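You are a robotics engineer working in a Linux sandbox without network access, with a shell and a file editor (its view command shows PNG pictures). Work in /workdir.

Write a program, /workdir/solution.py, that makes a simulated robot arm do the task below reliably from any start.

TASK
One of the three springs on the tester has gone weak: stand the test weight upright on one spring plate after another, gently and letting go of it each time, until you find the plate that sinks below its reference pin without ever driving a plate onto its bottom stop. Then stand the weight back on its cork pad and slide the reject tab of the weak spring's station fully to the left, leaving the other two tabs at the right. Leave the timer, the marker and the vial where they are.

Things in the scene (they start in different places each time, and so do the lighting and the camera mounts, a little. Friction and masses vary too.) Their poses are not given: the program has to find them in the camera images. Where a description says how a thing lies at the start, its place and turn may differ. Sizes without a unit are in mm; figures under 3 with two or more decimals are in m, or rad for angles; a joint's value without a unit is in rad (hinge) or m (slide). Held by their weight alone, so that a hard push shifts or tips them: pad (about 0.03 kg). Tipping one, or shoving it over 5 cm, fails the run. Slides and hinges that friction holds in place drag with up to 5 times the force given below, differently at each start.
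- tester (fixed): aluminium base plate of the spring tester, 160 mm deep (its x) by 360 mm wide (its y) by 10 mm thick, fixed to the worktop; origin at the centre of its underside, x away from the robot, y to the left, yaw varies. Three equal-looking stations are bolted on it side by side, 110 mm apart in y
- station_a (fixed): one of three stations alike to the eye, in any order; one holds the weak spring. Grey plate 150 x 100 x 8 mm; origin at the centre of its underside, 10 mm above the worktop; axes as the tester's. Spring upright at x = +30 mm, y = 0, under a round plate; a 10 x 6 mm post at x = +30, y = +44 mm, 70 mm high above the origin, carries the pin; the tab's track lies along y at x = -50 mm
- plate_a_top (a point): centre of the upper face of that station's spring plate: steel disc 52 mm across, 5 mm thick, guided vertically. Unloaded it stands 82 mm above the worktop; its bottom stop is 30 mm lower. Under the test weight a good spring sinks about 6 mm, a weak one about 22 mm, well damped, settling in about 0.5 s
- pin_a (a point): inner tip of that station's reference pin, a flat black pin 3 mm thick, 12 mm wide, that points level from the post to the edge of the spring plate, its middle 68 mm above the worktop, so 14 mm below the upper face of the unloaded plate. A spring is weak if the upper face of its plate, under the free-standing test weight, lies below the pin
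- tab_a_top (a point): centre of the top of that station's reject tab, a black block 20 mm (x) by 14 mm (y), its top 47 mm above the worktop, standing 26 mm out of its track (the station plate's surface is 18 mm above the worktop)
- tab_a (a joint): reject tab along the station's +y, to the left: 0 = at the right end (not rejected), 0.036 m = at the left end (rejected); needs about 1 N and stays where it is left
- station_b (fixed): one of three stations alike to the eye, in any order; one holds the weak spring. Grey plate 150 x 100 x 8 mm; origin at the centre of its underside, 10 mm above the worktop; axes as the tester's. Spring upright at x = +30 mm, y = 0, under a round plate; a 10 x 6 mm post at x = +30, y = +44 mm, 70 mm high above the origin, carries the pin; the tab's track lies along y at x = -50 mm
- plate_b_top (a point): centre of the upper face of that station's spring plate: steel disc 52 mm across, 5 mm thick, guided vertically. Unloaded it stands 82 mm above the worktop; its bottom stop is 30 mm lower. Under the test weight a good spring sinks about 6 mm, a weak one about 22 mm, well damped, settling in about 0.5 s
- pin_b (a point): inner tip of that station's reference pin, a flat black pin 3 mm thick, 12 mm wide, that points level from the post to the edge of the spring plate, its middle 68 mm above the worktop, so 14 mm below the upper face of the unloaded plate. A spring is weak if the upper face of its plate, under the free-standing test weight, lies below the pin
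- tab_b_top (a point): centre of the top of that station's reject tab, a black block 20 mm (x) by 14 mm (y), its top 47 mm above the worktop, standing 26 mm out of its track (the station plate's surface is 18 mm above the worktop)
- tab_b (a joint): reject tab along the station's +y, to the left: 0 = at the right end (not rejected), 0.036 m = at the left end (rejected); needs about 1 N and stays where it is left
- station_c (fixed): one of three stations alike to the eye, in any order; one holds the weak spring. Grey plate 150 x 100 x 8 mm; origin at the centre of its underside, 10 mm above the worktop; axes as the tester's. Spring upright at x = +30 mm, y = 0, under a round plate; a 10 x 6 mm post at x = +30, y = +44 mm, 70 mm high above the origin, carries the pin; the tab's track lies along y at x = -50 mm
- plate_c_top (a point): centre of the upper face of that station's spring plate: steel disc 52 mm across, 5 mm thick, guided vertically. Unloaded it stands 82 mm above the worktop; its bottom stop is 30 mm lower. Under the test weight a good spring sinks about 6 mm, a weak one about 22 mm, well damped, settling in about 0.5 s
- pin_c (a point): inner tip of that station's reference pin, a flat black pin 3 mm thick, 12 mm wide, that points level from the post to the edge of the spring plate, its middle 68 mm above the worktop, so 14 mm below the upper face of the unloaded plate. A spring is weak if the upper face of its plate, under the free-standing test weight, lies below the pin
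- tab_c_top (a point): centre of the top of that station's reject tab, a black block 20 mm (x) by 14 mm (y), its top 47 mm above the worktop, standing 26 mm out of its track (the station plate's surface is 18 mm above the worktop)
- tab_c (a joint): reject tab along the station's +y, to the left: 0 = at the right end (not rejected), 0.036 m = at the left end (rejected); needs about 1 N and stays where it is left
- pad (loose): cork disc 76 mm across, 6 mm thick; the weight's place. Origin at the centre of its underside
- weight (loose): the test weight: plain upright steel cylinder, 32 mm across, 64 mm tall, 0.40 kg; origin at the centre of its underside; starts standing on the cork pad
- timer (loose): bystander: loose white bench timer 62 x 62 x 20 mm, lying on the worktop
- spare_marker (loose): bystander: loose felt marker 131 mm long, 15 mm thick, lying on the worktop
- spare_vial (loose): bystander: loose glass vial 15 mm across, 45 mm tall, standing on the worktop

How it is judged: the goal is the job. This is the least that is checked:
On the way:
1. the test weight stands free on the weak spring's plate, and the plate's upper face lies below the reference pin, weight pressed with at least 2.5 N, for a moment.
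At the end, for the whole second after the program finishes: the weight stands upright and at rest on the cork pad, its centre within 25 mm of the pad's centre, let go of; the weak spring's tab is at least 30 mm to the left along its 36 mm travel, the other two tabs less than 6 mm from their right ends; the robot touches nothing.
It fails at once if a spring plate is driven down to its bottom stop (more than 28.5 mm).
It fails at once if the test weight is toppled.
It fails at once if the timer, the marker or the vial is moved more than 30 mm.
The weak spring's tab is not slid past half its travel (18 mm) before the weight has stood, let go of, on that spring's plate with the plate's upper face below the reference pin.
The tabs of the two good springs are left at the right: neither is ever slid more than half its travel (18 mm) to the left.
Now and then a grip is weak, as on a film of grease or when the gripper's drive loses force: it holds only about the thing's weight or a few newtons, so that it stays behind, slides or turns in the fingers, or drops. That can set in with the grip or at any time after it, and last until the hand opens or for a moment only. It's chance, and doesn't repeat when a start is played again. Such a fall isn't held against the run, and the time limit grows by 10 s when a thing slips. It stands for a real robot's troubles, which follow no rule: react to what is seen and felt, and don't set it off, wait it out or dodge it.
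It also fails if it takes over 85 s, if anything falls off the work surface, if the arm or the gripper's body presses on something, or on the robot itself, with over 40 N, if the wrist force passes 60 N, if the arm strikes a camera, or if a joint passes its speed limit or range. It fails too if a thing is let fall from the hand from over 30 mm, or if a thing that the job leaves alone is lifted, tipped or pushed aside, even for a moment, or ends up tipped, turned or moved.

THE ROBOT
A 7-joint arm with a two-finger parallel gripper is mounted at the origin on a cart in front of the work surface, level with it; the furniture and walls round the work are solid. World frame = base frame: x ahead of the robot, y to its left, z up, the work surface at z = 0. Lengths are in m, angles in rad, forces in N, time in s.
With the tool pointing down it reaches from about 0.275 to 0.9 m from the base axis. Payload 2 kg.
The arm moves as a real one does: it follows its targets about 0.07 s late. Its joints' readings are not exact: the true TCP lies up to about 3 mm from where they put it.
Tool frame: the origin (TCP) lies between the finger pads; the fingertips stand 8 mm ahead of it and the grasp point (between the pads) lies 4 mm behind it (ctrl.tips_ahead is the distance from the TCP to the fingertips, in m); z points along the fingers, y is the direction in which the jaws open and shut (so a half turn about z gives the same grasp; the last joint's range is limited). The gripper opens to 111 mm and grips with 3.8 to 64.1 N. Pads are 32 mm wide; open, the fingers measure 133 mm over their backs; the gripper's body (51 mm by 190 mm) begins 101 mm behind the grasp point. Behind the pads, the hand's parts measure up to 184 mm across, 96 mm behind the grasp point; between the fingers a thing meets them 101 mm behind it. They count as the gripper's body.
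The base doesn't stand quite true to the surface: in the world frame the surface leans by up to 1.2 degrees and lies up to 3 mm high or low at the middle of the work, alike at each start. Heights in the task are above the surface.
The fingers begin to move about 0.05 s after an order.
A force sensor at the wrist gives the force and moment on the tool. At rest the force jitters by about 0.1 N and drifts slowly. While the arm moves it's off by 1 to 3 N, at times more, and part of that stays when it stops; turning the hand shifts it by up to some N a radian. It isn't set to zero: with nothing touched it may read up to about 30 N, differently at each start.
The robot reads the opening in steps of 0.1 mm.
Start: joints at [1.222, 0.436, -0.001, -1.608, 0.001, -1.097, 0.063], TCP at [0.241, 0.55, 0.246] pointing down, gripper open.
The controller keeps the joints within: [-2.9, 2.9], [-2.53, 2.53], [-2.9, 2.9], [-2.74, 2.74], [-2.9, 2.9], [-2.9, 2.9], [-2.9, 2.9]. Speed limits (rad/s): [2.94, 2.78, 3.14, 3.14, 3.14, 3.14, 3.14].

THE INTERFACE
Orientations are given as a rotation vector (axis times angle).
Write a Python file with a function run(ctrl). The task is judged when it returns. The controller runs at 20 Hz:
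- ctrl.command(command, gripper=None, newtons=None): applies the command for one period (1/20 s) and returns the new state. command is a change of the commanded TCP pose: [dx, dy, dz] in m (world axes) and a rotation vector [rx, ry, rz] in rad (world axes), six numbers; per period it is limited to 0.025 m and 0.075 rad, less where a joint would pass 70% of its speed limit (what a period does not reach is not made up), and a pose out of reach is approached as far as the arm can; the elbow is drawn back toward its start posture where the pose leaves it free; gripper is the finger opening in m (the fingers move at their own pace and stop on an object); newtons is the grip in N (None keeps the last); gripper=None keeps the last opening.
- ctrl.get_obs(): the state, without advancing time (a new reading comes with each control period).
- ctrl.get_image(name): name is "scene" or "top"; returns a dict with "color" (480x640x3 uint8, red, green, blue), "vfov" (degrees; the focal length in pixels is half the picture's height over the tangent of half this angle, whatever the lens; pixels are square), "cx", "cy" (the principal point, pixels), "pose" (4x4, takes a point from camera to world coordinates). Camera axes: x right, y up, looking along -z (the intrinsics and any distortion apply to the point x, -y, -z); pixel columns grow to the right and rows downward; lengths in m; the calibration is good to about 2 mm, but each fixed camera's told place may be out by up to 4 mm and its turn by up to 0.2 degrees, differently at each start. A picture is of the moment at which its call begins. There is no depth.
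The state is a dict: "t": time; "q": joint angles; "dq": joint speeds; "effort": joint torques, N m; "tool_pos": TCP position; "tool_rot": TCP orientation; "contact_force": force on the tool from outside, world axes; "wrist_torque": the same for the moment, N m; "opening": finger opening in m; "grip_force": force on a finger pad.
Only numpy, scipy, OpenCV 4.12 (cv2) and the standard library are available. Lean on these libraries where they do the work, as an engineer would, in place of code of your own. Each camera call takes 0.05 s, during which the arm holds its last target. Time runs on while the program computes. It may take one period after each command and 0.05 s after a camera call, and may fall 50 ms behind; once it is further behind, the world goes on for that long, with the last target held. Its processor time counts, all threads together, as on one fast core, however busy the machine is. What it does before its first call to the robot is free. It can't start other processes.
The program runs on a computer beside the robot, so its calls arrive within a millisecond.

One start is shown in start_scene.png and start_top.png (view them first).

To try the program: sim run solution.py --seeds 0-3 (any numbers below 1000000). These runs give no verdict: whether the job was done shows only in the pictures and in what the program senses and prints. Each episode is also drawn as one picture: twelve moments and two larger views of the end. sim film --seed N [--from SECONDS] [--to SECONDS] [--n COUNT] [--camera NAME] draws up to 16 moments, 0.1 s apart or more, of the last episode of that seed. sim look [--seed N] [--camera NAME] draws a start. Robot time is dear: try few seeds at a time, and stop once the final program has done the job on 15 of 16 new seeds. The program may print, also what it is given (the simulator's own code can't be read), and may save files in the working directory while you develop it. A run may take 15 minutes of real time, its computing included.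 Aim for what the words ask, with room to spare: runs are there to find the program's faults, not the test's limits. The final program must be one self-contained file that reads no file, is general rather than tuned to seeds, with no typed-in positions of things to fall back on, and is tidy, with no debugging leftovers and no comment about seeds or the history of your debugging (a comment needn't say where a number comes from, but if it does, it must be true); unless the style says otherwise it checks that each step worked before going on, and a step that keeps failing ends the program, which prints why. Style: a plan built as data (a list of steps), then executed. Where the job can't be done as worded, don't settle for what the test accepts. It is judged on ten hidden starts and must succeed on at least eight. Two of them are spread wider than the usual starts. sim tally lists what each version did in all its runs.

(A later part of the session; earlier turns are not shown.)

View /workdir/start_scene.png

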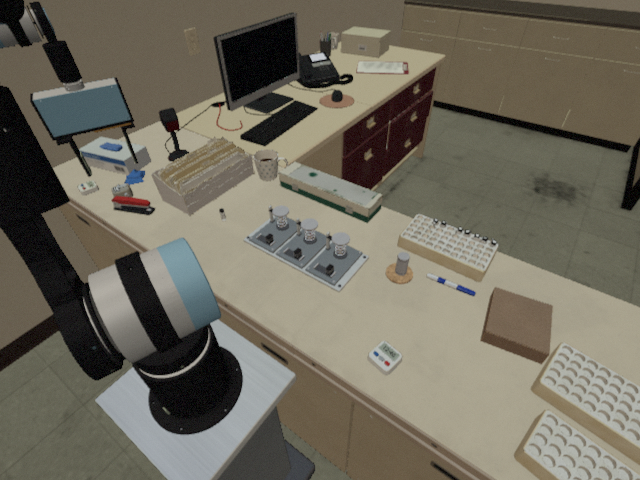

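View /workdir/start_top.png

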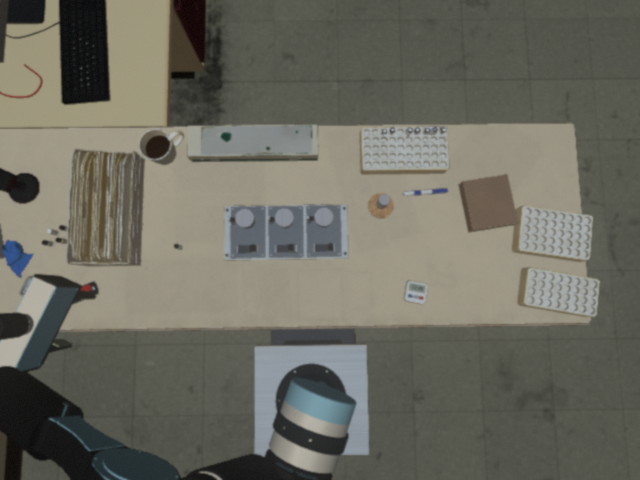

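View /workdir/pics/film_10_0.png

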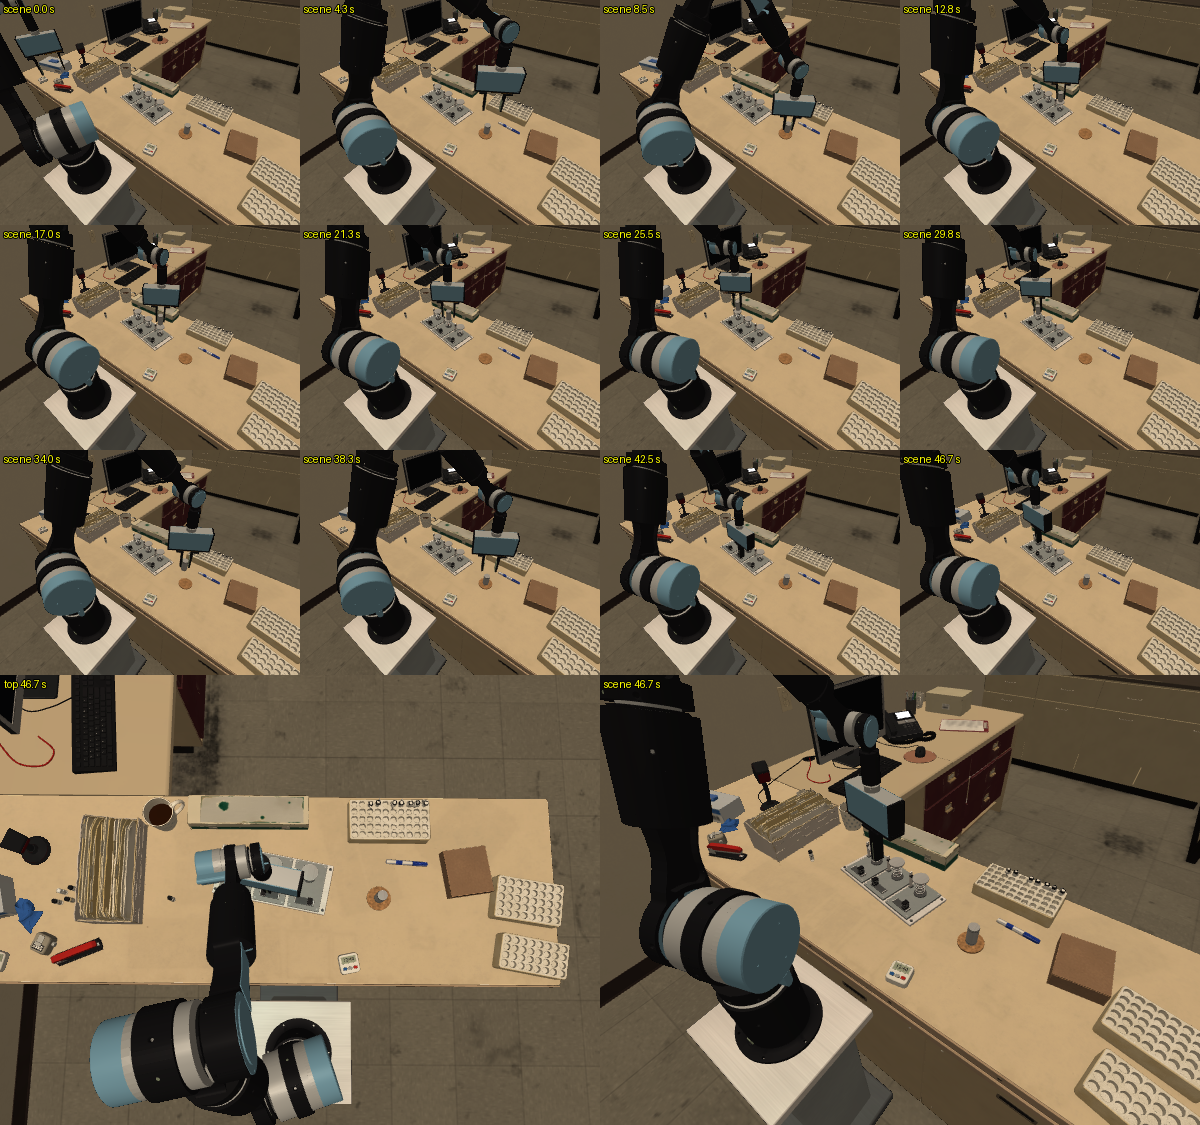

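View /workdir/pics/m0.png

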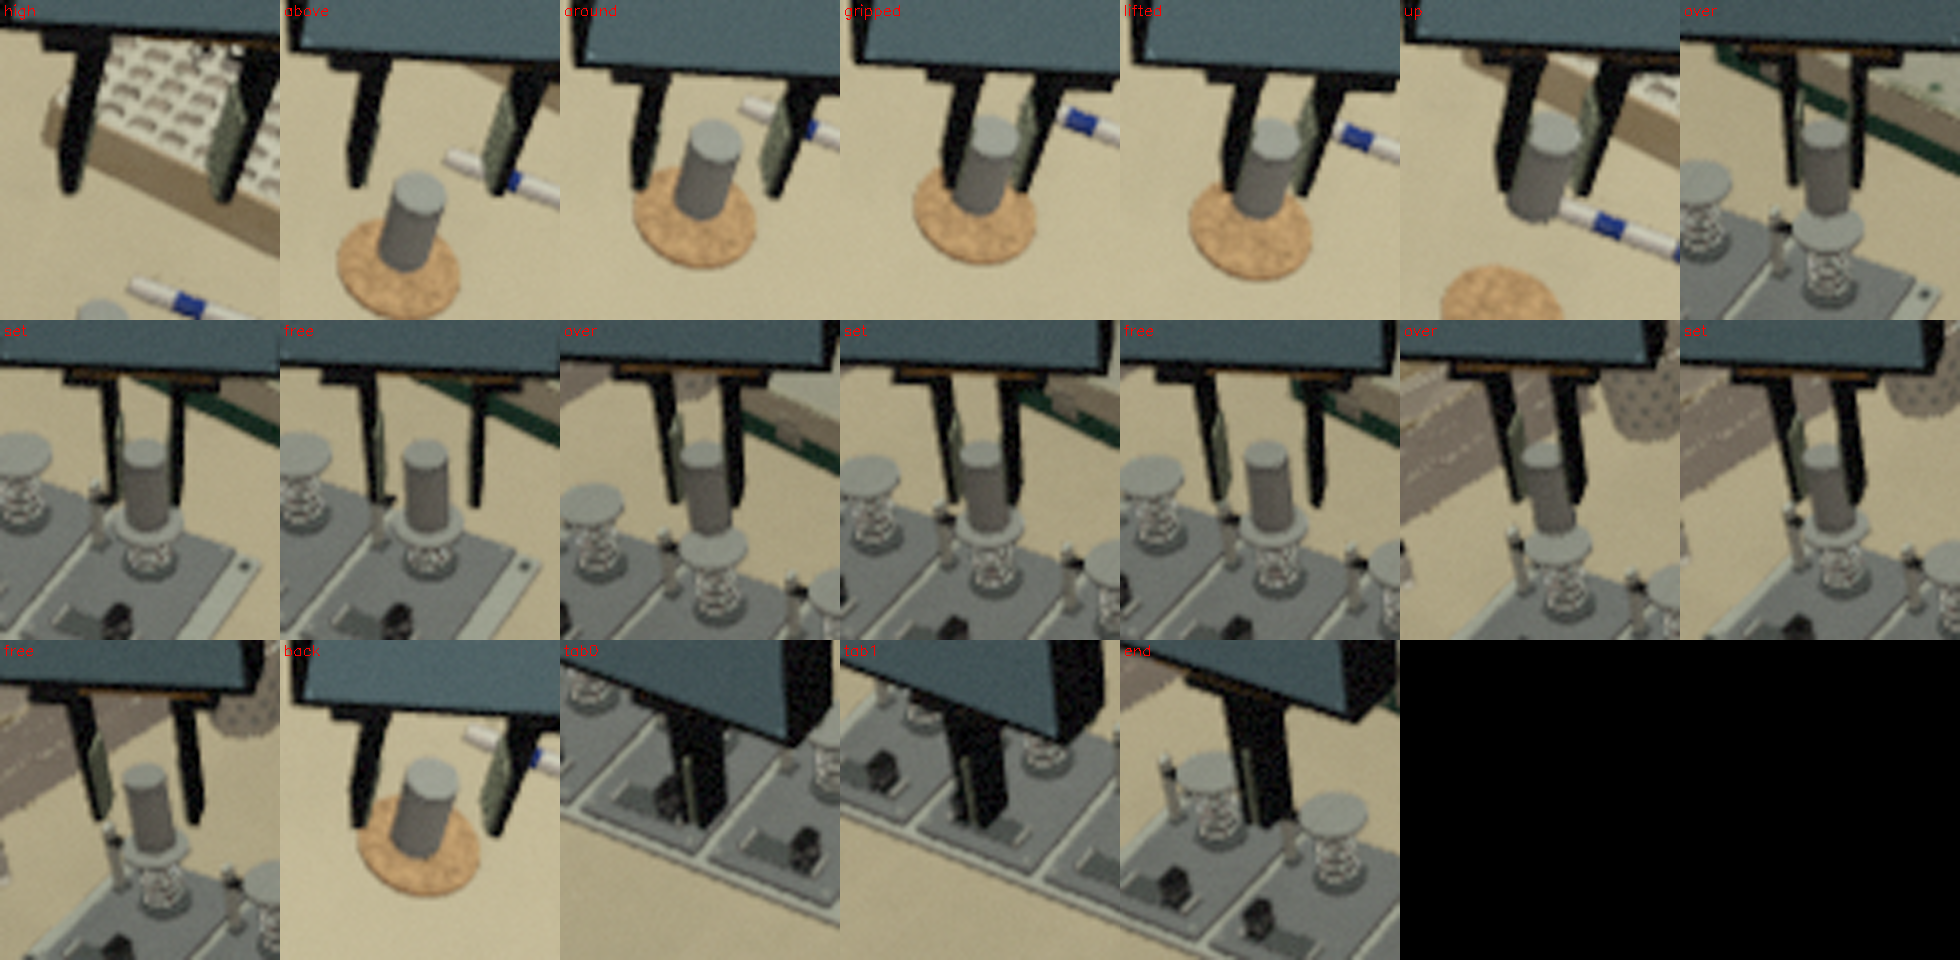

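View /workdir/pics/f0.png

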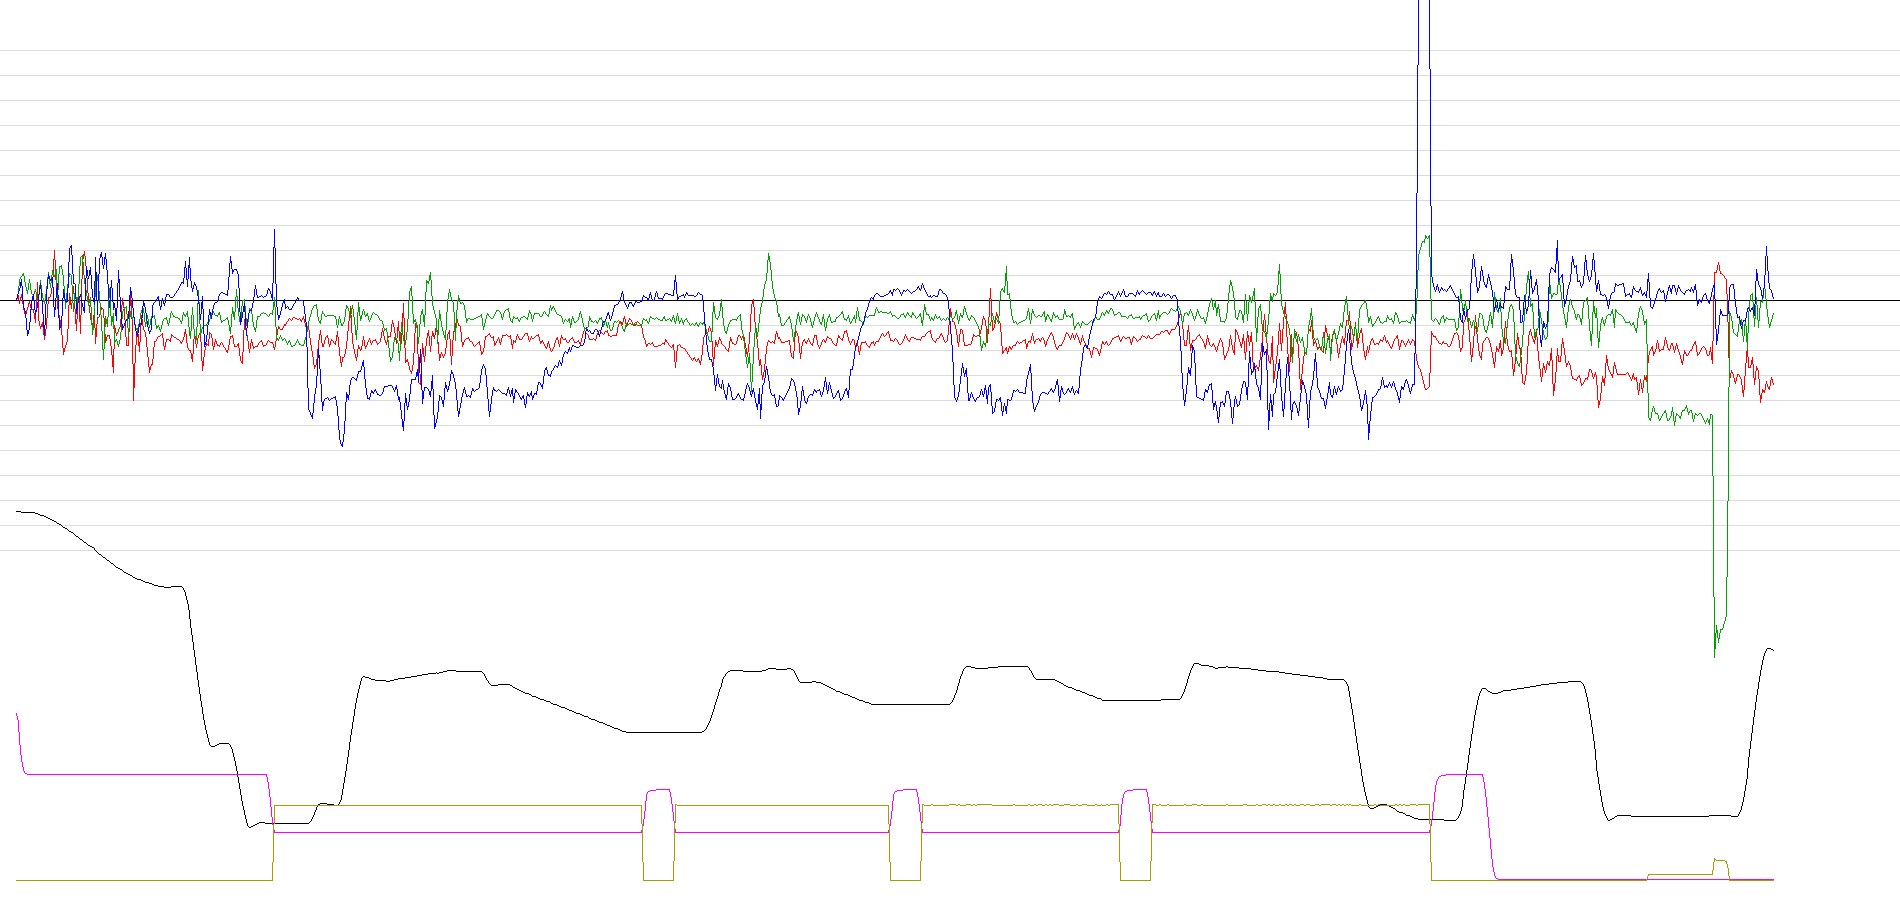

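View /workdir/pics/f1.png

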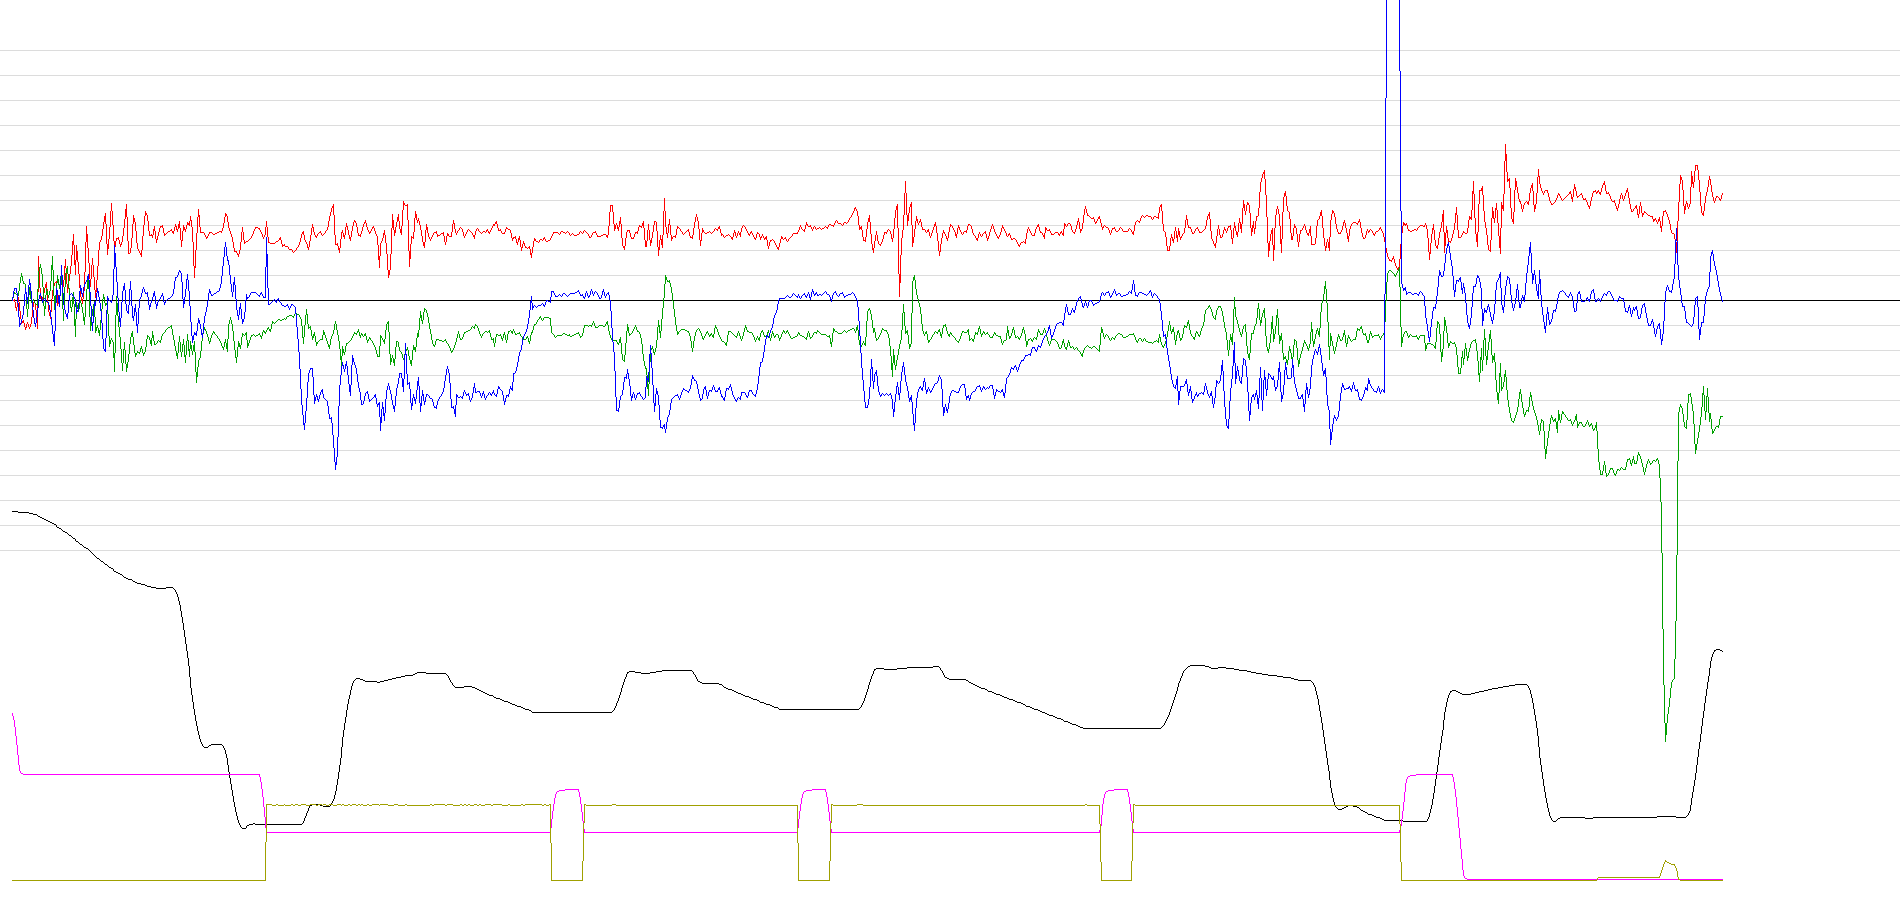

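```bash
cd /workdir; python3 - <<'E'
s=open('vis.py').read()
s='\n'.join(l for l in s.split('\n') if not l.startswith('    print'))
s=s.replace('''    r = least_squares(errors, np.r_[tester, pad, pad, np.zeros(15)], method="lm")
    v=r.x
''','''    v = least_squares(errors, np.r_[tester, pad, pad, np.zeros(15)], method="lm").x
    if np.abs(errors(v)).max() > 10:
        raise StepFailed("the two cameras disagree about where things are")
''')
s=s.replace('''import cv2
import numpy''','''"""Find the weak spring on the tester with the test weight, and set its reject tab.

Things are located by fitting drawings of their known shapes to the camera pictures.
Positions are in the worktop's frame, which is measured too. The weight is set down by
feel, and the job itself is the list of steps in PLAN.
"""
from collections import namedtuple

import cv2
import numpy''',1)
s=s.replace('''UP = np.array([0.0, 0.0, 1.0])
''','''WEIGHT_LOAD = 0.40 * 9.81
UP = np.array([0.0, 0.0, 1.0])

GRIP_HEIGHT = 0.036        # of the TCP above the weight's foot
GRIP_FORCE = 30.0
WIDE, NARROW = 0.070, 0.052  # openings for coming down over the weight and for letting go
CLEARANCE = 0.022          # of the carried weight over the plates
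DEEPEST_PRESS = 0.021      # the hand never takes a plate lower; the stop is at 0.030
SLIP = 0.004               # a slide in the fingers beyond this is a slip
TRAVEL_HEIGHT = 0.19       # of the empty hand's TCP
PERIOD = 0.05


class StepFailed(Exception):
    """A step's check did not hold; the step may be tried again."""


class CannotGoOn(Exception):
    """Trying again would not help."""
''')
s+='''

class Bench:
    """Where things are, and what the cameras should see of them."""

    def __init__(self, ctrl):
        self.ctrl = ctrl
        shots = {name: [ctrl.get_image(name) for _ in range(2)] for name in BLUR}
        pictures = {name: np.mean([s["color"] for s in shots[name]], 0, np.float32) for name in BLUR}
        cameras = {name: Camera.of(shots[name][0]) for name in BLUR}
        tester_score, *tester = spot_tester(pictures["top"], cameras["top"])
        pad_score, *pad = spot_pad(pictures, cameras)
        if tester_score < 0.5 or pad_score < 0.35:
            raise StepFailed("cannot see the " + ("tester" if tester_score < 0.5 else "cork pad"))
        sightings = {name: sight_landmarks(pictures[name], cameras[name], BLUR[name], tester, pad)
                     for name in BLUR}
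        tester, pad, weight, self.surface, self.cameras = adjust(cameras, sightings, tester, pad)
        self.axes, self.origin = turn(tester[2]), np.r_[tester[:2], 0]
        self.pad = np.r_[pad, PAD_TOP]
        self.weight = np.r_[weight, PAD_TOP]
        self.colours, self.backdrop = {}, {}
        for name in BLUR:
            self.learn_looks(name, pictures[name])

    def learn_looks(self, name, picture):
        """Learn the colours of things, and keep the picture with the weight painted out."""
        camera, colours = self.cameras[name], {"finger": BLACK, "finger side": BLACK}
        for solids in self.on_tester(TESTER), [pad_solid(self.pad), weight_solid(self.weight)]:
            patch = Patch(picture, camera, solids, 6, BLUR[name])
            learnt, ground, _ = patch.learn_colours(camera, solids)
            colours.update(learnt)
        self.colours[name], self.backdrop[name] = colours, picture.copy()
        hidden = patch.cover(camera, solids[1:], 3)
        self.backdrop[name][patch.window][hidden] = patch.draw(camera, solids[:1], colours, ground)[hidden]
        self.ground = ground

    def on_tester(self, solids):
        return placed(solids, self.axes, self.origin)

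    def point(self, x, y, z):
        return self.axes @ (x, y, z) + self.origin

    def plate(self, station):
        return self.point(PLATE_X, STATION_Y[station], PLATE_Z)

    def sight_axes(self, point):
        """Level axes at a point: x along the scene camera's line of sight, y across it."""
        x, y, _ = point - self.cameras["scene"].place
        return turn(np.arctan2(y, x))

    def photo(self, name):
        return self.ctrl.get_image(name)["color"].astype(np.float32)

    def fit(self, picture, build, guesses, spread, behind=None):
        """Fit `build`'s parameters to a scene picture, starting from the best of the guesses.

        Returns them and the share of the change from the backdrop that they leave unexplained.
        """
        camera, colours = self.cameras["scene"], self.colours["scene"]
        extent = build(guesses[0]) + build(guesses[-1])
        patch = Patch(picture, camera, extent, 4, BLUR["scene"])
        behind = (self.backdrop["scene"] if behind is None else behind)[patch.window]

        def mismatch(v):
            return (patch.draw(camera, build(v), colours, behind) - patch.seen).ravel()

        values = start = np.array(min(guesses, key=lambda v: np.abs(mismatch(v)).sum()), float)
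        for _ in range(4):
            values = refine(mismatch, values, np.full(len(start), 0.0012), start, spread)
        sought = [solid for solid in build(values) if solid[0] in ("weight", "tab")]
        inside = patch.cover(camera, sought, 0)
        misfit = np.median(np.abs(mismatch(values)).reshape(patch.seen.shape).mean(2)[inside])
        return values, misfit / patch.seen[inside].mean()

    def without(self, solids, drawn_behind):
        """The scene backdrop with some of the tester's parts painted out."""
        camera, backdrop = self.cameras["scene"], self.backdrop["scene"].copy()
        patch = Patch(backdrop, camera, solids, 8, BLUR["scene"])
        hidden = patch.cover(camera, solids, 3)
        filled = cv2.inpaint(patch.seen.astype(np.uint8), hidden.astype(np.uint8), 2, cv2.INPAINT_TELEA)
        patch.seen[hidden] = patch.draw(camera, drawn_behind, self.colours["scene"], filled)[hidden]
        return backdrop

    def see_held(self, expected):
        """Foot of the weight between the fingers, which may have slid down from `expected`."""
        axes = self.sight_axes(expected)

        def build(v):
            side = expected + axes[:, 1] * v[0]
            return placed(finger_solids(2 * WEIGHT_RADIUS), axes, side) + [weight_solid(side + v[1] * UP)]

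        guesses = [(0, drop) for drop in np.arange(0.004, -0.041, -0.004)]
        (across, drop), misfit = self.fit(self.photo("scene"), build, guesses, (0.005, 0.01))
        return expected + axes[:, 1] * across + drop * UP if misfit < MISFIT else None

    def see_standing(self, expected):
        """Foot of the weight standing free near `expected`, on a firm support."""
        guesses = [(x, y) for x in SEARCH for y in SEARCH]
        shift, misfit = self.fit(self.photo("scene"), lambda v: [weight_solid(expected + (*v, 0))],
                                 guesses, (0.01, 0.01))
        return expected + (*shift, 0) if misfit < MISFIT else None

    def see_on_plate(self, station):
        """Foot of the weight standing free on a plate, whose sinking is measured with it."""
        y, centre = STATION_Y[station], self.plate(station)

        def build(v):
            return self.on_tester(spring_solids(y, v[2])) + [weight_solid(centre + (v[0], v[1], -v[2]))]

        behind = self.without(self.on_tester(spring_solids(y, 0)), self.on_tester(FLOOR))
        guesses = [(0, 0, sink) for sink in np.arange(0, 0.031, 0.003)]
        (x, y_off, sink), misfit = self.fit(self.photo("scene"), build, guesses, [0.01] * 3, behind)
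        return centre + (x, y_off, -sink) if misfit < MISFIT else None

    def see_tabs(self):
        """How far each tab has been slid to the left (NaN where it cannot be made out)."""
        picture, travels = self.photo("scene"), []
        for y in STATION_Y:
            behind = self.without(self.on_tester([tab_solid(y, 0)]), self.on_tester(FLOOR))
            (slid,), misfit = self.fit(picture, lambda v: self.on_tester([tab_solid(y, v[0])]),
                                       np.linspace(0, TAB_TRAVEL, 10)[:, None], [0.01], behind)
            travels.append(slid if misfit < 2 * MISFIT else np.nan)
        return np.array(travels)


# -------------------------------------------------------------------- arm

def pointing_down(axes):
    """Tool attitude with the fingers down and the jaws opening along the y of `axes`."""
    return Rotation.from_matrix(axes * (1, -1, -1))


class Arm:
    """Smooth and guarded motion of the hand, in the worktop's frame."""

    def __init__(self, ctrl, surface):
        self.ctrl = ctrl
        self.lean, self.origin = surface
        self.state = ctrl.get_obs()
        self.target = self.position
        self.attitude = Rotation.from_matrix(self.lean.T @ rotation(self.state["tool_rot"]))
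        self.home = self.target, self.attitude

    @property
    def position(self):
        return self.lean.T @ (self.state["tool_pos"] - self.origin)

    @property
    def force(self):
        return self.lean.T @ self.state["contact_force"]

    def step(self, target=None, attitude=None, opening=None, newtons=None):
        target = self.target if target is None else target
        attitude = self.attitude if attitude is None else attitude
        change = np.r_[self.lean @ (target - self.target),
                       self.lean @ (attitude * self.attitude.inv()).as_rotvec()]
        self.state = self.ctrl.command(change, opening, newtons)
        self.target, self.attitude = target, attitude

    def rest(self, periods=6):
        """Hold still; returns the mean force over the later half of the time."""
        forces = []
        for _ in range(periods):
            self.step()
            forces.append(self.force)
        return np.mean(forces[periods // 2:], 0)

    def move(self, goal, attitude=None, speed=0.45, acceleration=0.9, opening=None, watch=None):
        """Go in a straight line with a minimum-jerk profile, calling `watch` each period."""
        start, first = self.target, self.attitude
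        twist = np.zeros(3) if attitude is None else (attitude * first.inv()).as_rotvec()
        length = np.linalg.norm(goal - start)
        duration = max(1.875 * length / speed, np.sqrt(5.8 * length / acceleration),
                       1.875 * np.linalg.norm(twist), PERIOD)
        for u in np.linspace(0, 1, int(np.ceil(duration / PERIOD)) + 1)[1:]:
            share = u ** 3 * (10 - 15 * u + 6 * u * u)
            self.step(start + share * (goal - start), Rotation.from_rotvec(share * twist) * first, opening)
            if watch:
                watch()

    def arrive(self):
        """Come to rest on the target, making up any part of the way the controller left out."""
        for _ in range(3):
            force = self.rest()
            attitude = Rotation.from_matrix(self.lean.T @ rotation(self.state["tool_rot"]))
            if (np.linalg.norm(self.target - self.position) < 0.004
                    and (self.attitude * attitude.inv()).magnitude() < 0.03):
                return force
            goal = self.target, self.attitude
            self.target, self.attitude = self.position, attitude
            self.move(*goal, speed=0.15)
        raise StepFailed("the arm does not reach its target")

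    def creep(self, direction, distance, speed, free_force, limit, smoothing=1):
        """Advance until the force against the motion reaches `limit`; returns whether it did."""
        resistances = []
        for _ in range(int(np.ceil(distance / (speed * PERIOD)))):
            self.step(self.target + direction * speed * PERIOD)
            resistances.append((free_force - self.force) @ direction)
            if np.mean(resistances[-smoothing:]) >= limit:
                return True
        return False

    def set_jaws(self, opening, pace, newtons=None):
        """Move the fingers at `pace` (m/s) to an opening, or until they bear on something."""
        now = self.state["opening"]
        for value in np.linspace(now, opening, int(abs(opening - now) / (pace * PERIOD)) + 2)[1:]:
            self.step(opening=value, newtons=newtons)


# -------------------------------------------------------------------- job

class Job:
    """The steps of the plan, and what they know between them."""

    def __init__(self, ctrl):
        self.ctrl = ctrl
        self.bench = self.arm = None
        self.foot = None           # where the weight last stood; None if that is not known
        self.station = None        # the station it stands on, if any
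        self.in_hand = None        # its foot from the TCP in tool axes, while it is gripped
        self.around = False        # whether the open fingers are on either side of it
        self.load = WEIGHT_LOAD
        self.weak = None

    def survey(self):
        self.bench = Bench(self.ctrl)
        self.arm = Arm(self.ctrl, self.bench.surface)
        self.foot = self.bench.weight

    def facing(self, point):
        """Hand attitude that shows the scene camera the weight between the fingers."""
        return pointing_down(self.bench.sight_axes(point))

    def travel(self, point, attitude, opening):
        """Take the empty hand up, and across to above a point."""
        arm = self.arm
        if arm.target[2] < TRAVEL_HEIGHT - 0.01:
            arm.move(np.r_[arm.target[:2], TRAVEL_HEIGHT])
        self.around = False
        arm.move(np.r_[point[:2], TRAVEL_HEIGHT], attitude, opening=opening)

    def come_down(self, goal):
        """Lower the empty hand, backing off if it meets anything."""
        arm = self.arm
        free_force = arm.arrive()

        def unobstructed():
            if arm.force[2] - free_force[2] > 8:
                arm.move(arm.position + 0.03 * UP)
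                raise StepFailed("the fingers met something on the way down")

        arm.move(goal, speed=0.2, acceleration=0.5, watch=unobstructed)
        return arm.arrive()

    def held_foot(self):
        return self.arm.position + self.arm.attitude.apply(self.in_hand)

    def still_gripped(self):
        if self.arm.state["opening"] < 2 * WEIGHT_RADIUS - 0.006:
            self.lost("the weight fell from the fingers")

    def lost(self, why):
        self.foot = self.station = self.in_hand = None
        self.around = False
        raise StepFailed(why)

    def look_at_grip(self):
        """See where the weight is in the fingers; returns how far it has slid down."""
        self.still_gripped()
        expected = self.held_foot()
        foot = self.bench.see_held(expected)
        if foot is None:
            return 0.0
        self.in_hand = self.arm.attitude.inv().apply(foot - self.arm.position)
        return expected[2] - foot[2]

    def carry(self, foot, attitude=None, **pace):
        """Move the held weight's foot to a point."""
        attitude = self.arm.attitude if attitude is None else attitude
        self.arm.move(foot - attitude.apply(self.in_hand), attitude, watch=self.still_gripped, **pace)

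    def pick_up(self):
        """Grip the weight and lift it just clear, checking that it comes along."""
        arm = self.arm
        if self.foot is None:
            self.find_weight()
        goal = self.foot + GRIP_HEIGHT * UP
        if not self.around:
            self.travel(goal, self.facing(goal), WIDE)
            self.come_down(goal)
            self.around = True
        elif abs(goal[2] - arm.position[2]) > 0.003:
            arm.move(np.r_[arm.target[:2], goal[2]])
        empty_force = arm.rest(4)
        arm.set_jaws(2 * WEIGHT_RADIUS - 0.004, 0.06, GRIP_FORCE)
        arm.step(opening=0.0)
        arm.rest(3)
        if abs(arm.state["opening"] - 2 * WEIGHT_RADIUS) > 0.004:
            arm.set_jaws(WIDE, 0.2)
            self.lost("the fingers did not close on the weight")
        self.in_hand = arm.attitude.inv().apply(self.foot - arm.position)
        rest_height = self.foot[2] if self.station is None else PLATE_Z
        self.carry(np.r_[self.foot[:2], rest_height + 0.010], speed=0.08, acceleration=0.4)
        load = (empty_force - arm.rest(8))[2]
        slid = self.look_at_grip()
        if slid > SLIP or load < 0.6 * WEIGHT_LOAD:
            self.put_back(load)
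            raise StepFailed(f"the weight slid {1000 * slid:.0f} mm in the fingers as it was lifted")
        self.load = np.clip(load, 0.75 * WEIGHT_LOAD, 1.25 * WEIGHT_LOAD)

    def put_back(self, load):
        """Stand a slipping weight down again where it came from."""
        if load > 0.6 * WEIGHT_LOAD:
            self.set_down(self.foot, self.station)
        else:
            self.let_go(self.foot, self.station)

    def set_down(self, spot, station):
        """Lower the weight until its support bears it, and let go."""
        arm = self.arm
        if station is None:
            self.carry(spot + 0.006 * UP, speed=0.15, acceleration=0.4)
            free_force = arm.rest(8)
            if not arm.creep(-UP, 0.014, 0.005, free_force, 0.5 * self.load):
                self.still_gripped()
                raise StepFailed("felt nothing under the weight")
        else:
            self.carry(np.r_[spot[:2], PLATE_Z + 0.007], speed=0.1, acceleration=0.4)
            free_force = arm.rest(8)
            arm.creep(-UP, self.held_foot()[2] - PLATE_Z + DEEPEST_PRESS, 0.012,
                      free_force, 0.88 * self.load, smoothing=3)
        self.let_go(spot, station)

    def let_go(self, spot, station):
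        """Open the fingers, and see that the weight stands."""
        arm = self.arm
        self.released_at = self.held_foot()
        arm.step(opening=arm.state["opening"])
        arm.set_jaws(NARROW, 0.08)
        arm.rest(12)
        self.in_hand, self.around, self.station = None, True, station
        self.foot = self.bench.see_standing(spot) if station is None else self.bench.see_on_plate(station)
        if self.foot is None:
            self.lost("the weight is not standing where it was put")

    def transfer(self, spot, station):
        """Take the weight from where it is and stand it on a spot."""
        arm = self.arm
        if self.in_hand is None:
            self.pick_up()
        height = PLATE_Z + CLEARANCE
        self.carry(np.r_[self.held_foot()[:2], height], acceleration=0.6)
        self.carry(np.r_[spot[:2], height], self.facing(spot), acceleration=0.7)
        arm.arrive()
        self.look_at_grip()
        self.carry(np.r_[spot[:2], self.held_foot()[2]])
        self.set_down(spot, station)

    def find_weight(self):
        raise CannotGoOn("the weight is lost")

    def test_spring(self, station):
        self.transfer(self.bench.plate(station), station)
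        sink = PLATE_Z - self.foot[2]
        print(f"station {station + 1} from the right: the plate sinks {1000 * sink:.0f} mm")
        if sink > PIN_BELOW_PLATE:
            self.weak = station

    def confirm_one_is_weak(self):
        if self.weak is None:
            raise CannotGoOn("no plate sank below its pin")

    def return_weight(self):
        self.transfer(self.bench.pad, None)
        if np.linalg.norm(self.foot - self.bench.pad) > 0.015:
            raise StepFailed("the weight stands off the middle of the pad")

    def slide_tab(self):
        """Push the weak station's tab to its left end with the shut fingers."""
        arm, bench = self.arm, self.bench
        left, gap = bench.axes[:, 1], 0.013
        right_face = STATION_Y[self.weak] - TAB_TRAVEL / 2 - TAB_WIDTH / 2
        start = bench.point(TAB_X, right_face - FINGER_THICKNESS - gap,
                            TAB_TOP - 0.013 + self.ctrl.tips_ahead)
        self.travel(start, pointing_down(bench.axes), 0.0)
        free_force = self.come_down(start)
        at_end = (arm.creep(left, gap + TAB_TRAVEL - 0.010, 0.030, free_force, 9.0)
                  or arm.creep(left, 0.020, 0.012, free_force, 9.0))
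        arm.move(arm.target - 0.008 * left)
        arm.move(np.r_[arm.target[:2], TRAVEL_HEIGHT])
        arm.rest(4)
        if not (at_end and bench.see_tabs()[self.weak] > TAB_TRAVEL - 0.004):
            raise StepFailed("the tab is not at its left end")

    def inspect(self):
        travels = self.bench.see_tabs()
        print("tabs, from the right station on (mm):", np.round(1000 * travels, 1))
        if not np.all(np.delete(travels, self.weak) < 0.005):
            raise StepFailed("a good spring's tab is not at its right end")
        foot = self.bench.see_standing(self.foot)
        if foot is None or np.linalg.norm(foot - self.bench.pad) > 0.020:
            raise StepFailed("the weight is not on its pad")


# ------------------------------------------------------------------- plan

Step = namedtuple("Step", "name action arguments tries needed", defaults=((), 3, lambda job: True))

PLAN = [
    Step("survey the bench", Job.survey),
    *[Step(f"test spring {station + 1}", Job.test_spring, (station,), 5, lambda job: job.weak is None)
      for station in range(len(STATION_Y))],
    Step("stand the weight on its pad", Job.return_weight, tries=5),
    Step("confirm that a weak spring was found", Job.confirm_one_is_weak),
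    Step("slide the reject tab", Job.slide_tab),
    Step("inspect the result", Job.inspect),
]


def execute(step, job):
    for attempt in range(1, step.tries + 1):
        try:
            return step.action(job, *step.arguments)
        except StepFailed as reason:
            print(f"{step.name}, try {attempt}: {reason}")
    raise CannotGoOn(f"it failed {step.tries} times")


def run(ctrl):
    job = Job(ctrl)
    for step in PLAN:
        try:
            if step.needed(job):
                execute(step, job)
        except CannotGoOn as reason:
            print(f"stopped at '{step.name}': {reason}")
            return
    print(f"done: station {job.weak + 1} from the right is rejected")
'''
s=s.replace('''    print(t*1e3''','#')
s=s.replace('''    return values, 1 - np.mean(mismatch(values) ** 2) / patch.seen[near].var(0).mean()''','''    return values''')
s=s.replace("t, tester_quality = ","t = ").replace("p, pad_quality = ","p = ").replace('''    return (camera.project(landmarks(attitude(t), t[:2], p[:2], p[2:])),
            min(tester_quality, pad_quality))''','''    return camera.project(landmarks(attitude(t), t[:2], p[:2], p[2:]))''').replace(", and the share of the picture the worse fit explains","")
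s=s.replace('''TESTER = tester_solids()
''','''def finger_solids(opening):
    """Both fingers, seen edge on, about the foot of a weight that they hold."""
    return [box("finger", 0, side * (opening + FINGER_THICKNESS) / 2, 0.024, FINGER_THICKNESS,
                GRIP_HEIGHT, GRIP_HEIGHT + 0.07) for side in (-1, 1)]


TESTER = tester_solids()
FLOOR = [solid for solid in TESTER if solid[0] in ("base", "station", "track", "seat")]
''')
s=s.replace("WEIGHT_LOAD = 0.40 * 9.81\n","WEIGHT_LOAD = 0.40 * 9.81\n").replace("GRIP_FORCE = 30.0\n","GRIP_FORCE = 30.0\nFINGER_THICKNESS = 0.009   # near the tips\n")
s=s.replace('''BLUR = {''','''BLACK = (12, 12, 12, 255)
MISFIT = 0.25              # colour error, as a share of brightness, beyond which a fit is not believed
SEARCH = np.arange(-0.012, 0.0121, 0.006)
BLUR = {''')
s=s.replace('''    def learn_colours''','''    def cover(self, camera, solids, grown):
        """Mask of the pixels that the solids cover, grown by some pixels."""
        faces = list(self.faces(camera, solids))
        mask = self.paint(faces, {name: BLACK for name, _ in faces})[..., 3] > 127
        disc = cv2.getStructuringElement(cv2.MORPH_ELLIPSE, (2 * grown + 1,) * 2)
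        return cv2.dilate(mask.astype(np.uint8), disc) > 0

    def learn_colours''')
s=s.replace("patch.cover(camera, solids, 3)","patch.cover(camera, solids, 2)").replace("solids[1:], 3)","solids[1:], 2)")
open('solution.py','w').write(s)
E
cat > devtail.py <<'E'

# ---- development wrapper
import pickle,time
np.set_printoptions(precision=1,suppress=True,linewidth=200)
class Rec:
    def __init__(s,c): s.c=c; s.log=[]; s.shots=[]; s.tips_ahead=c.tips_ahead; s.t=0; s.hook=None
    def get_obs(s): return s.c.get_obs()
    def command(s,cmd,g=None,n=None):
        if s.hook: g,n=s.hook(s,g,n)
        o=s.c.command(cmd,g,n); s.log.append(o); s.t=o['t']; return o
    def get_image(s,n):
        im=s.c.get_image(n); s.shots.append((s.t,n,im)); return im
REC=None;TILES=[];JOB=[]
_fit=Bench.fit
def fit(self,picture,build,guesses,spread,behind=None):
    v,m=_fit(self,picture,build,guesses,spread,behind)
    import sys
    who=sys._getframe(1).f_code.co_name
    if VERBOSE or who!='see_tabs': print(f'   {REC.t:.1f} {who}',v*1e3,round(float(m),2))
    cam=self.cameras['scene']; p=Patch(picture,cam,build(v),8,BLUR['scene'])
    b=(self.backdrop['scene'] if behind is None else behind)[p.window]
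    TILES.append(np.vstack([p.seen,p.draw(cam,build(v),self.colours['scene'],b)]).clip(0,255).astype(np.uint8))
    return v,m
Bench.fit=fit
_lg=Job.let_go
def lg(self,spot,station):
    h=self.held_foot(); _lg(self,spot,station); print('   release: felt',(h-spot)*1e3,'seen',(self.foot-spot)*1e3,'load',round(self.load,2))
Job.let_go=lg
_run=run
VERBOSE=False;HOOK=None
_ji=Job.__init__
def ji(self,c): _ji(self,c); JOB.append(self)
Job.__init__=ji
def run(ctrl):
    global REC
    REC=Rec(ctrl); REC.hook=HOOK
    try: _run(REC)
    finally:
        n='d/r_%d.pkl'%time.time_ns(); print(n)
        pickle.dump((REC.log,REC.shots,TILES),open(n,'wb'))
E
cat > tiles.py <<'E'
import pickle,sys,glob,cv2,numpy as np
fs=sys.argv[2:] or sorted(glob.glob('d/r_*'))[-int(sys.argv[1]):]
rows=[]
for f in fs:
    log,shots,T=pickle.load(open(f,'rb'))
    row=np.zeros((140,680,3),np.uint8);x=0
    for t in T:
        t=t[:140,:max(0,680-x)]; row[:t.shape[0],x:x+t.shape[1]]=t; x+=t.shape[1]
    rows.append(row)
cv2.imwrite('pics/tiles.png',cv2.resize(np.vstack(rows)[...,::-1],None,fx=3,fy=3,interpolation=cv2.INTER_CUBIC))
E
cat solution.py devtail.py > dev.py; sim run dev.py --seeds 1-3; python3 tiles.py 3
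```

View /workdir/pics/tiles.png

```text
seed 1: ran (33.99 s, 0.29 s of it while the program computed)
  peaks (forces smoothed over 0.04 s; joint_speed as a share of its limit): {'wrist_N': 13.32, 'joint_speed': 0.35}
  printed:
       8.1 see_held [ 1.1 -2.2] 0.15
       11.1 see_held [-0.5  2.2] 0.05
       15.1 see_on_plate [ 2.2  2.3 23.4] 0.05
       release: felt [  0.4   0.4 -15.5] seen [  2.2   2.3 -23.4] load 3.75
    station 1 from the right: the plate sinks 23 mm
       17.4 see_held [ 0.1 -0.1] 0.05
       19.9 see_held [ 0.4 -1.2] 0.14
       24.6 see_standing [-4.6  0. ] 0.16
       release: felt [ 0.2  0.4 -2.9] seen [-4.6  0.   0. ] load 4.23
    tabs, from the right station on (mm): [34.9  1.4  0.7]
       32.5 see_standing [2.1 0.2] 0.03
    done: station 1 from the right is rejected
    d/r_1799213787067508953.pkl
seed 2: ran (34.69 s, 0.24 s of it while the program computed)
  peaks (forces smoothed over 0.04 s; joint_speed as a share of its limit): {'wrist_N': 11.33, 'joint_speed': 0.34}
  printed:
       8.5 see_held [ 1.4 -0.5] 0.12
       11.5 see_held [-0.9  1.5] 0.05
       15.6 see_on_plate [ 3.   2.3 24.5] 0.06
       release: felt [  0.4   0.4 -17.3] seen [  3.    2.3 -24.5] load 4.04
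    station 1 from the right: the plate sinks 25 mm
       17.9 see_held [-0.2  0.3] 0.05
       20.3 see_held [ 0.4 -2.1] 0.11
       25.2 see_standing [-5.   0.2] 0.12
       release: felt [ 0.2  0.4 -3.8] seen [-5.   0.2  0. ] load 4.09
    tabs, from the right station on (mm): [33.2  1.1  0.4]
       33.2 see_standing [1.2 0.1] 0.03
    done: station 1 from the right is rejected
    d/r_1799213788564680484.pkl
seed 3: ran (41.65 s, 0.25 s of it while the program computed)
  peaks (forces smoothed over 0.04 s; joint_speed as a share of its limit): {'wrist_N': 10.54, 'joint_speed': 0.36}
  printed:
       8.2 see_held [-0.4 -2.5] 0.13
       11.1 see_held [-0.1  0.6] 0.06
       14.2 see_on_plate [1.6 0.8 6.9] 0.07
       release: felt [ 0.4  0.4 -5.2] seen [ 1.6  0.8 -6.9] load 3.86
    station 1 from the right: the plate sinks 7 mm
       16.1 see_held [0.1 0.2] 0.06
       17.8 see_held [-0.  -0.8] 0.06
       22.1 see_on_plate [ 2.8  1.3 24.8] 0.06
       release: felt [  0.3   0.4 -19.7] seen [  2.8   1.3 -24.8] load 4.11
    station 2 from the right: the plate sinks 25 mm
       24.4 see_held [0.5 0.4] 0.06
       27.0 see_held [0.5 1.3] 0.12
       31.8 see_standing [-5.  -1.1] 0.14
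       release: felt [ 0.2  0.4 -3.4] seen [-5.  -1.1  0. ] load 3.95
    tabs, from the right station on (mm): [ 1.2 34.6  0.2]
       40.2 see_standing [1.4 0.3] 0.04
    done: station 2 from the right is rejected
    d/r_1799213797420543396.pkl
seed 1 drawn, picture: /workdir/pics/film_13_1.png
seed 2 drawn, picture: /workdir/pics/film_13_2.png
seed 3 drawn, picture: /workdir/pics/film_13_3.png
3 run
```

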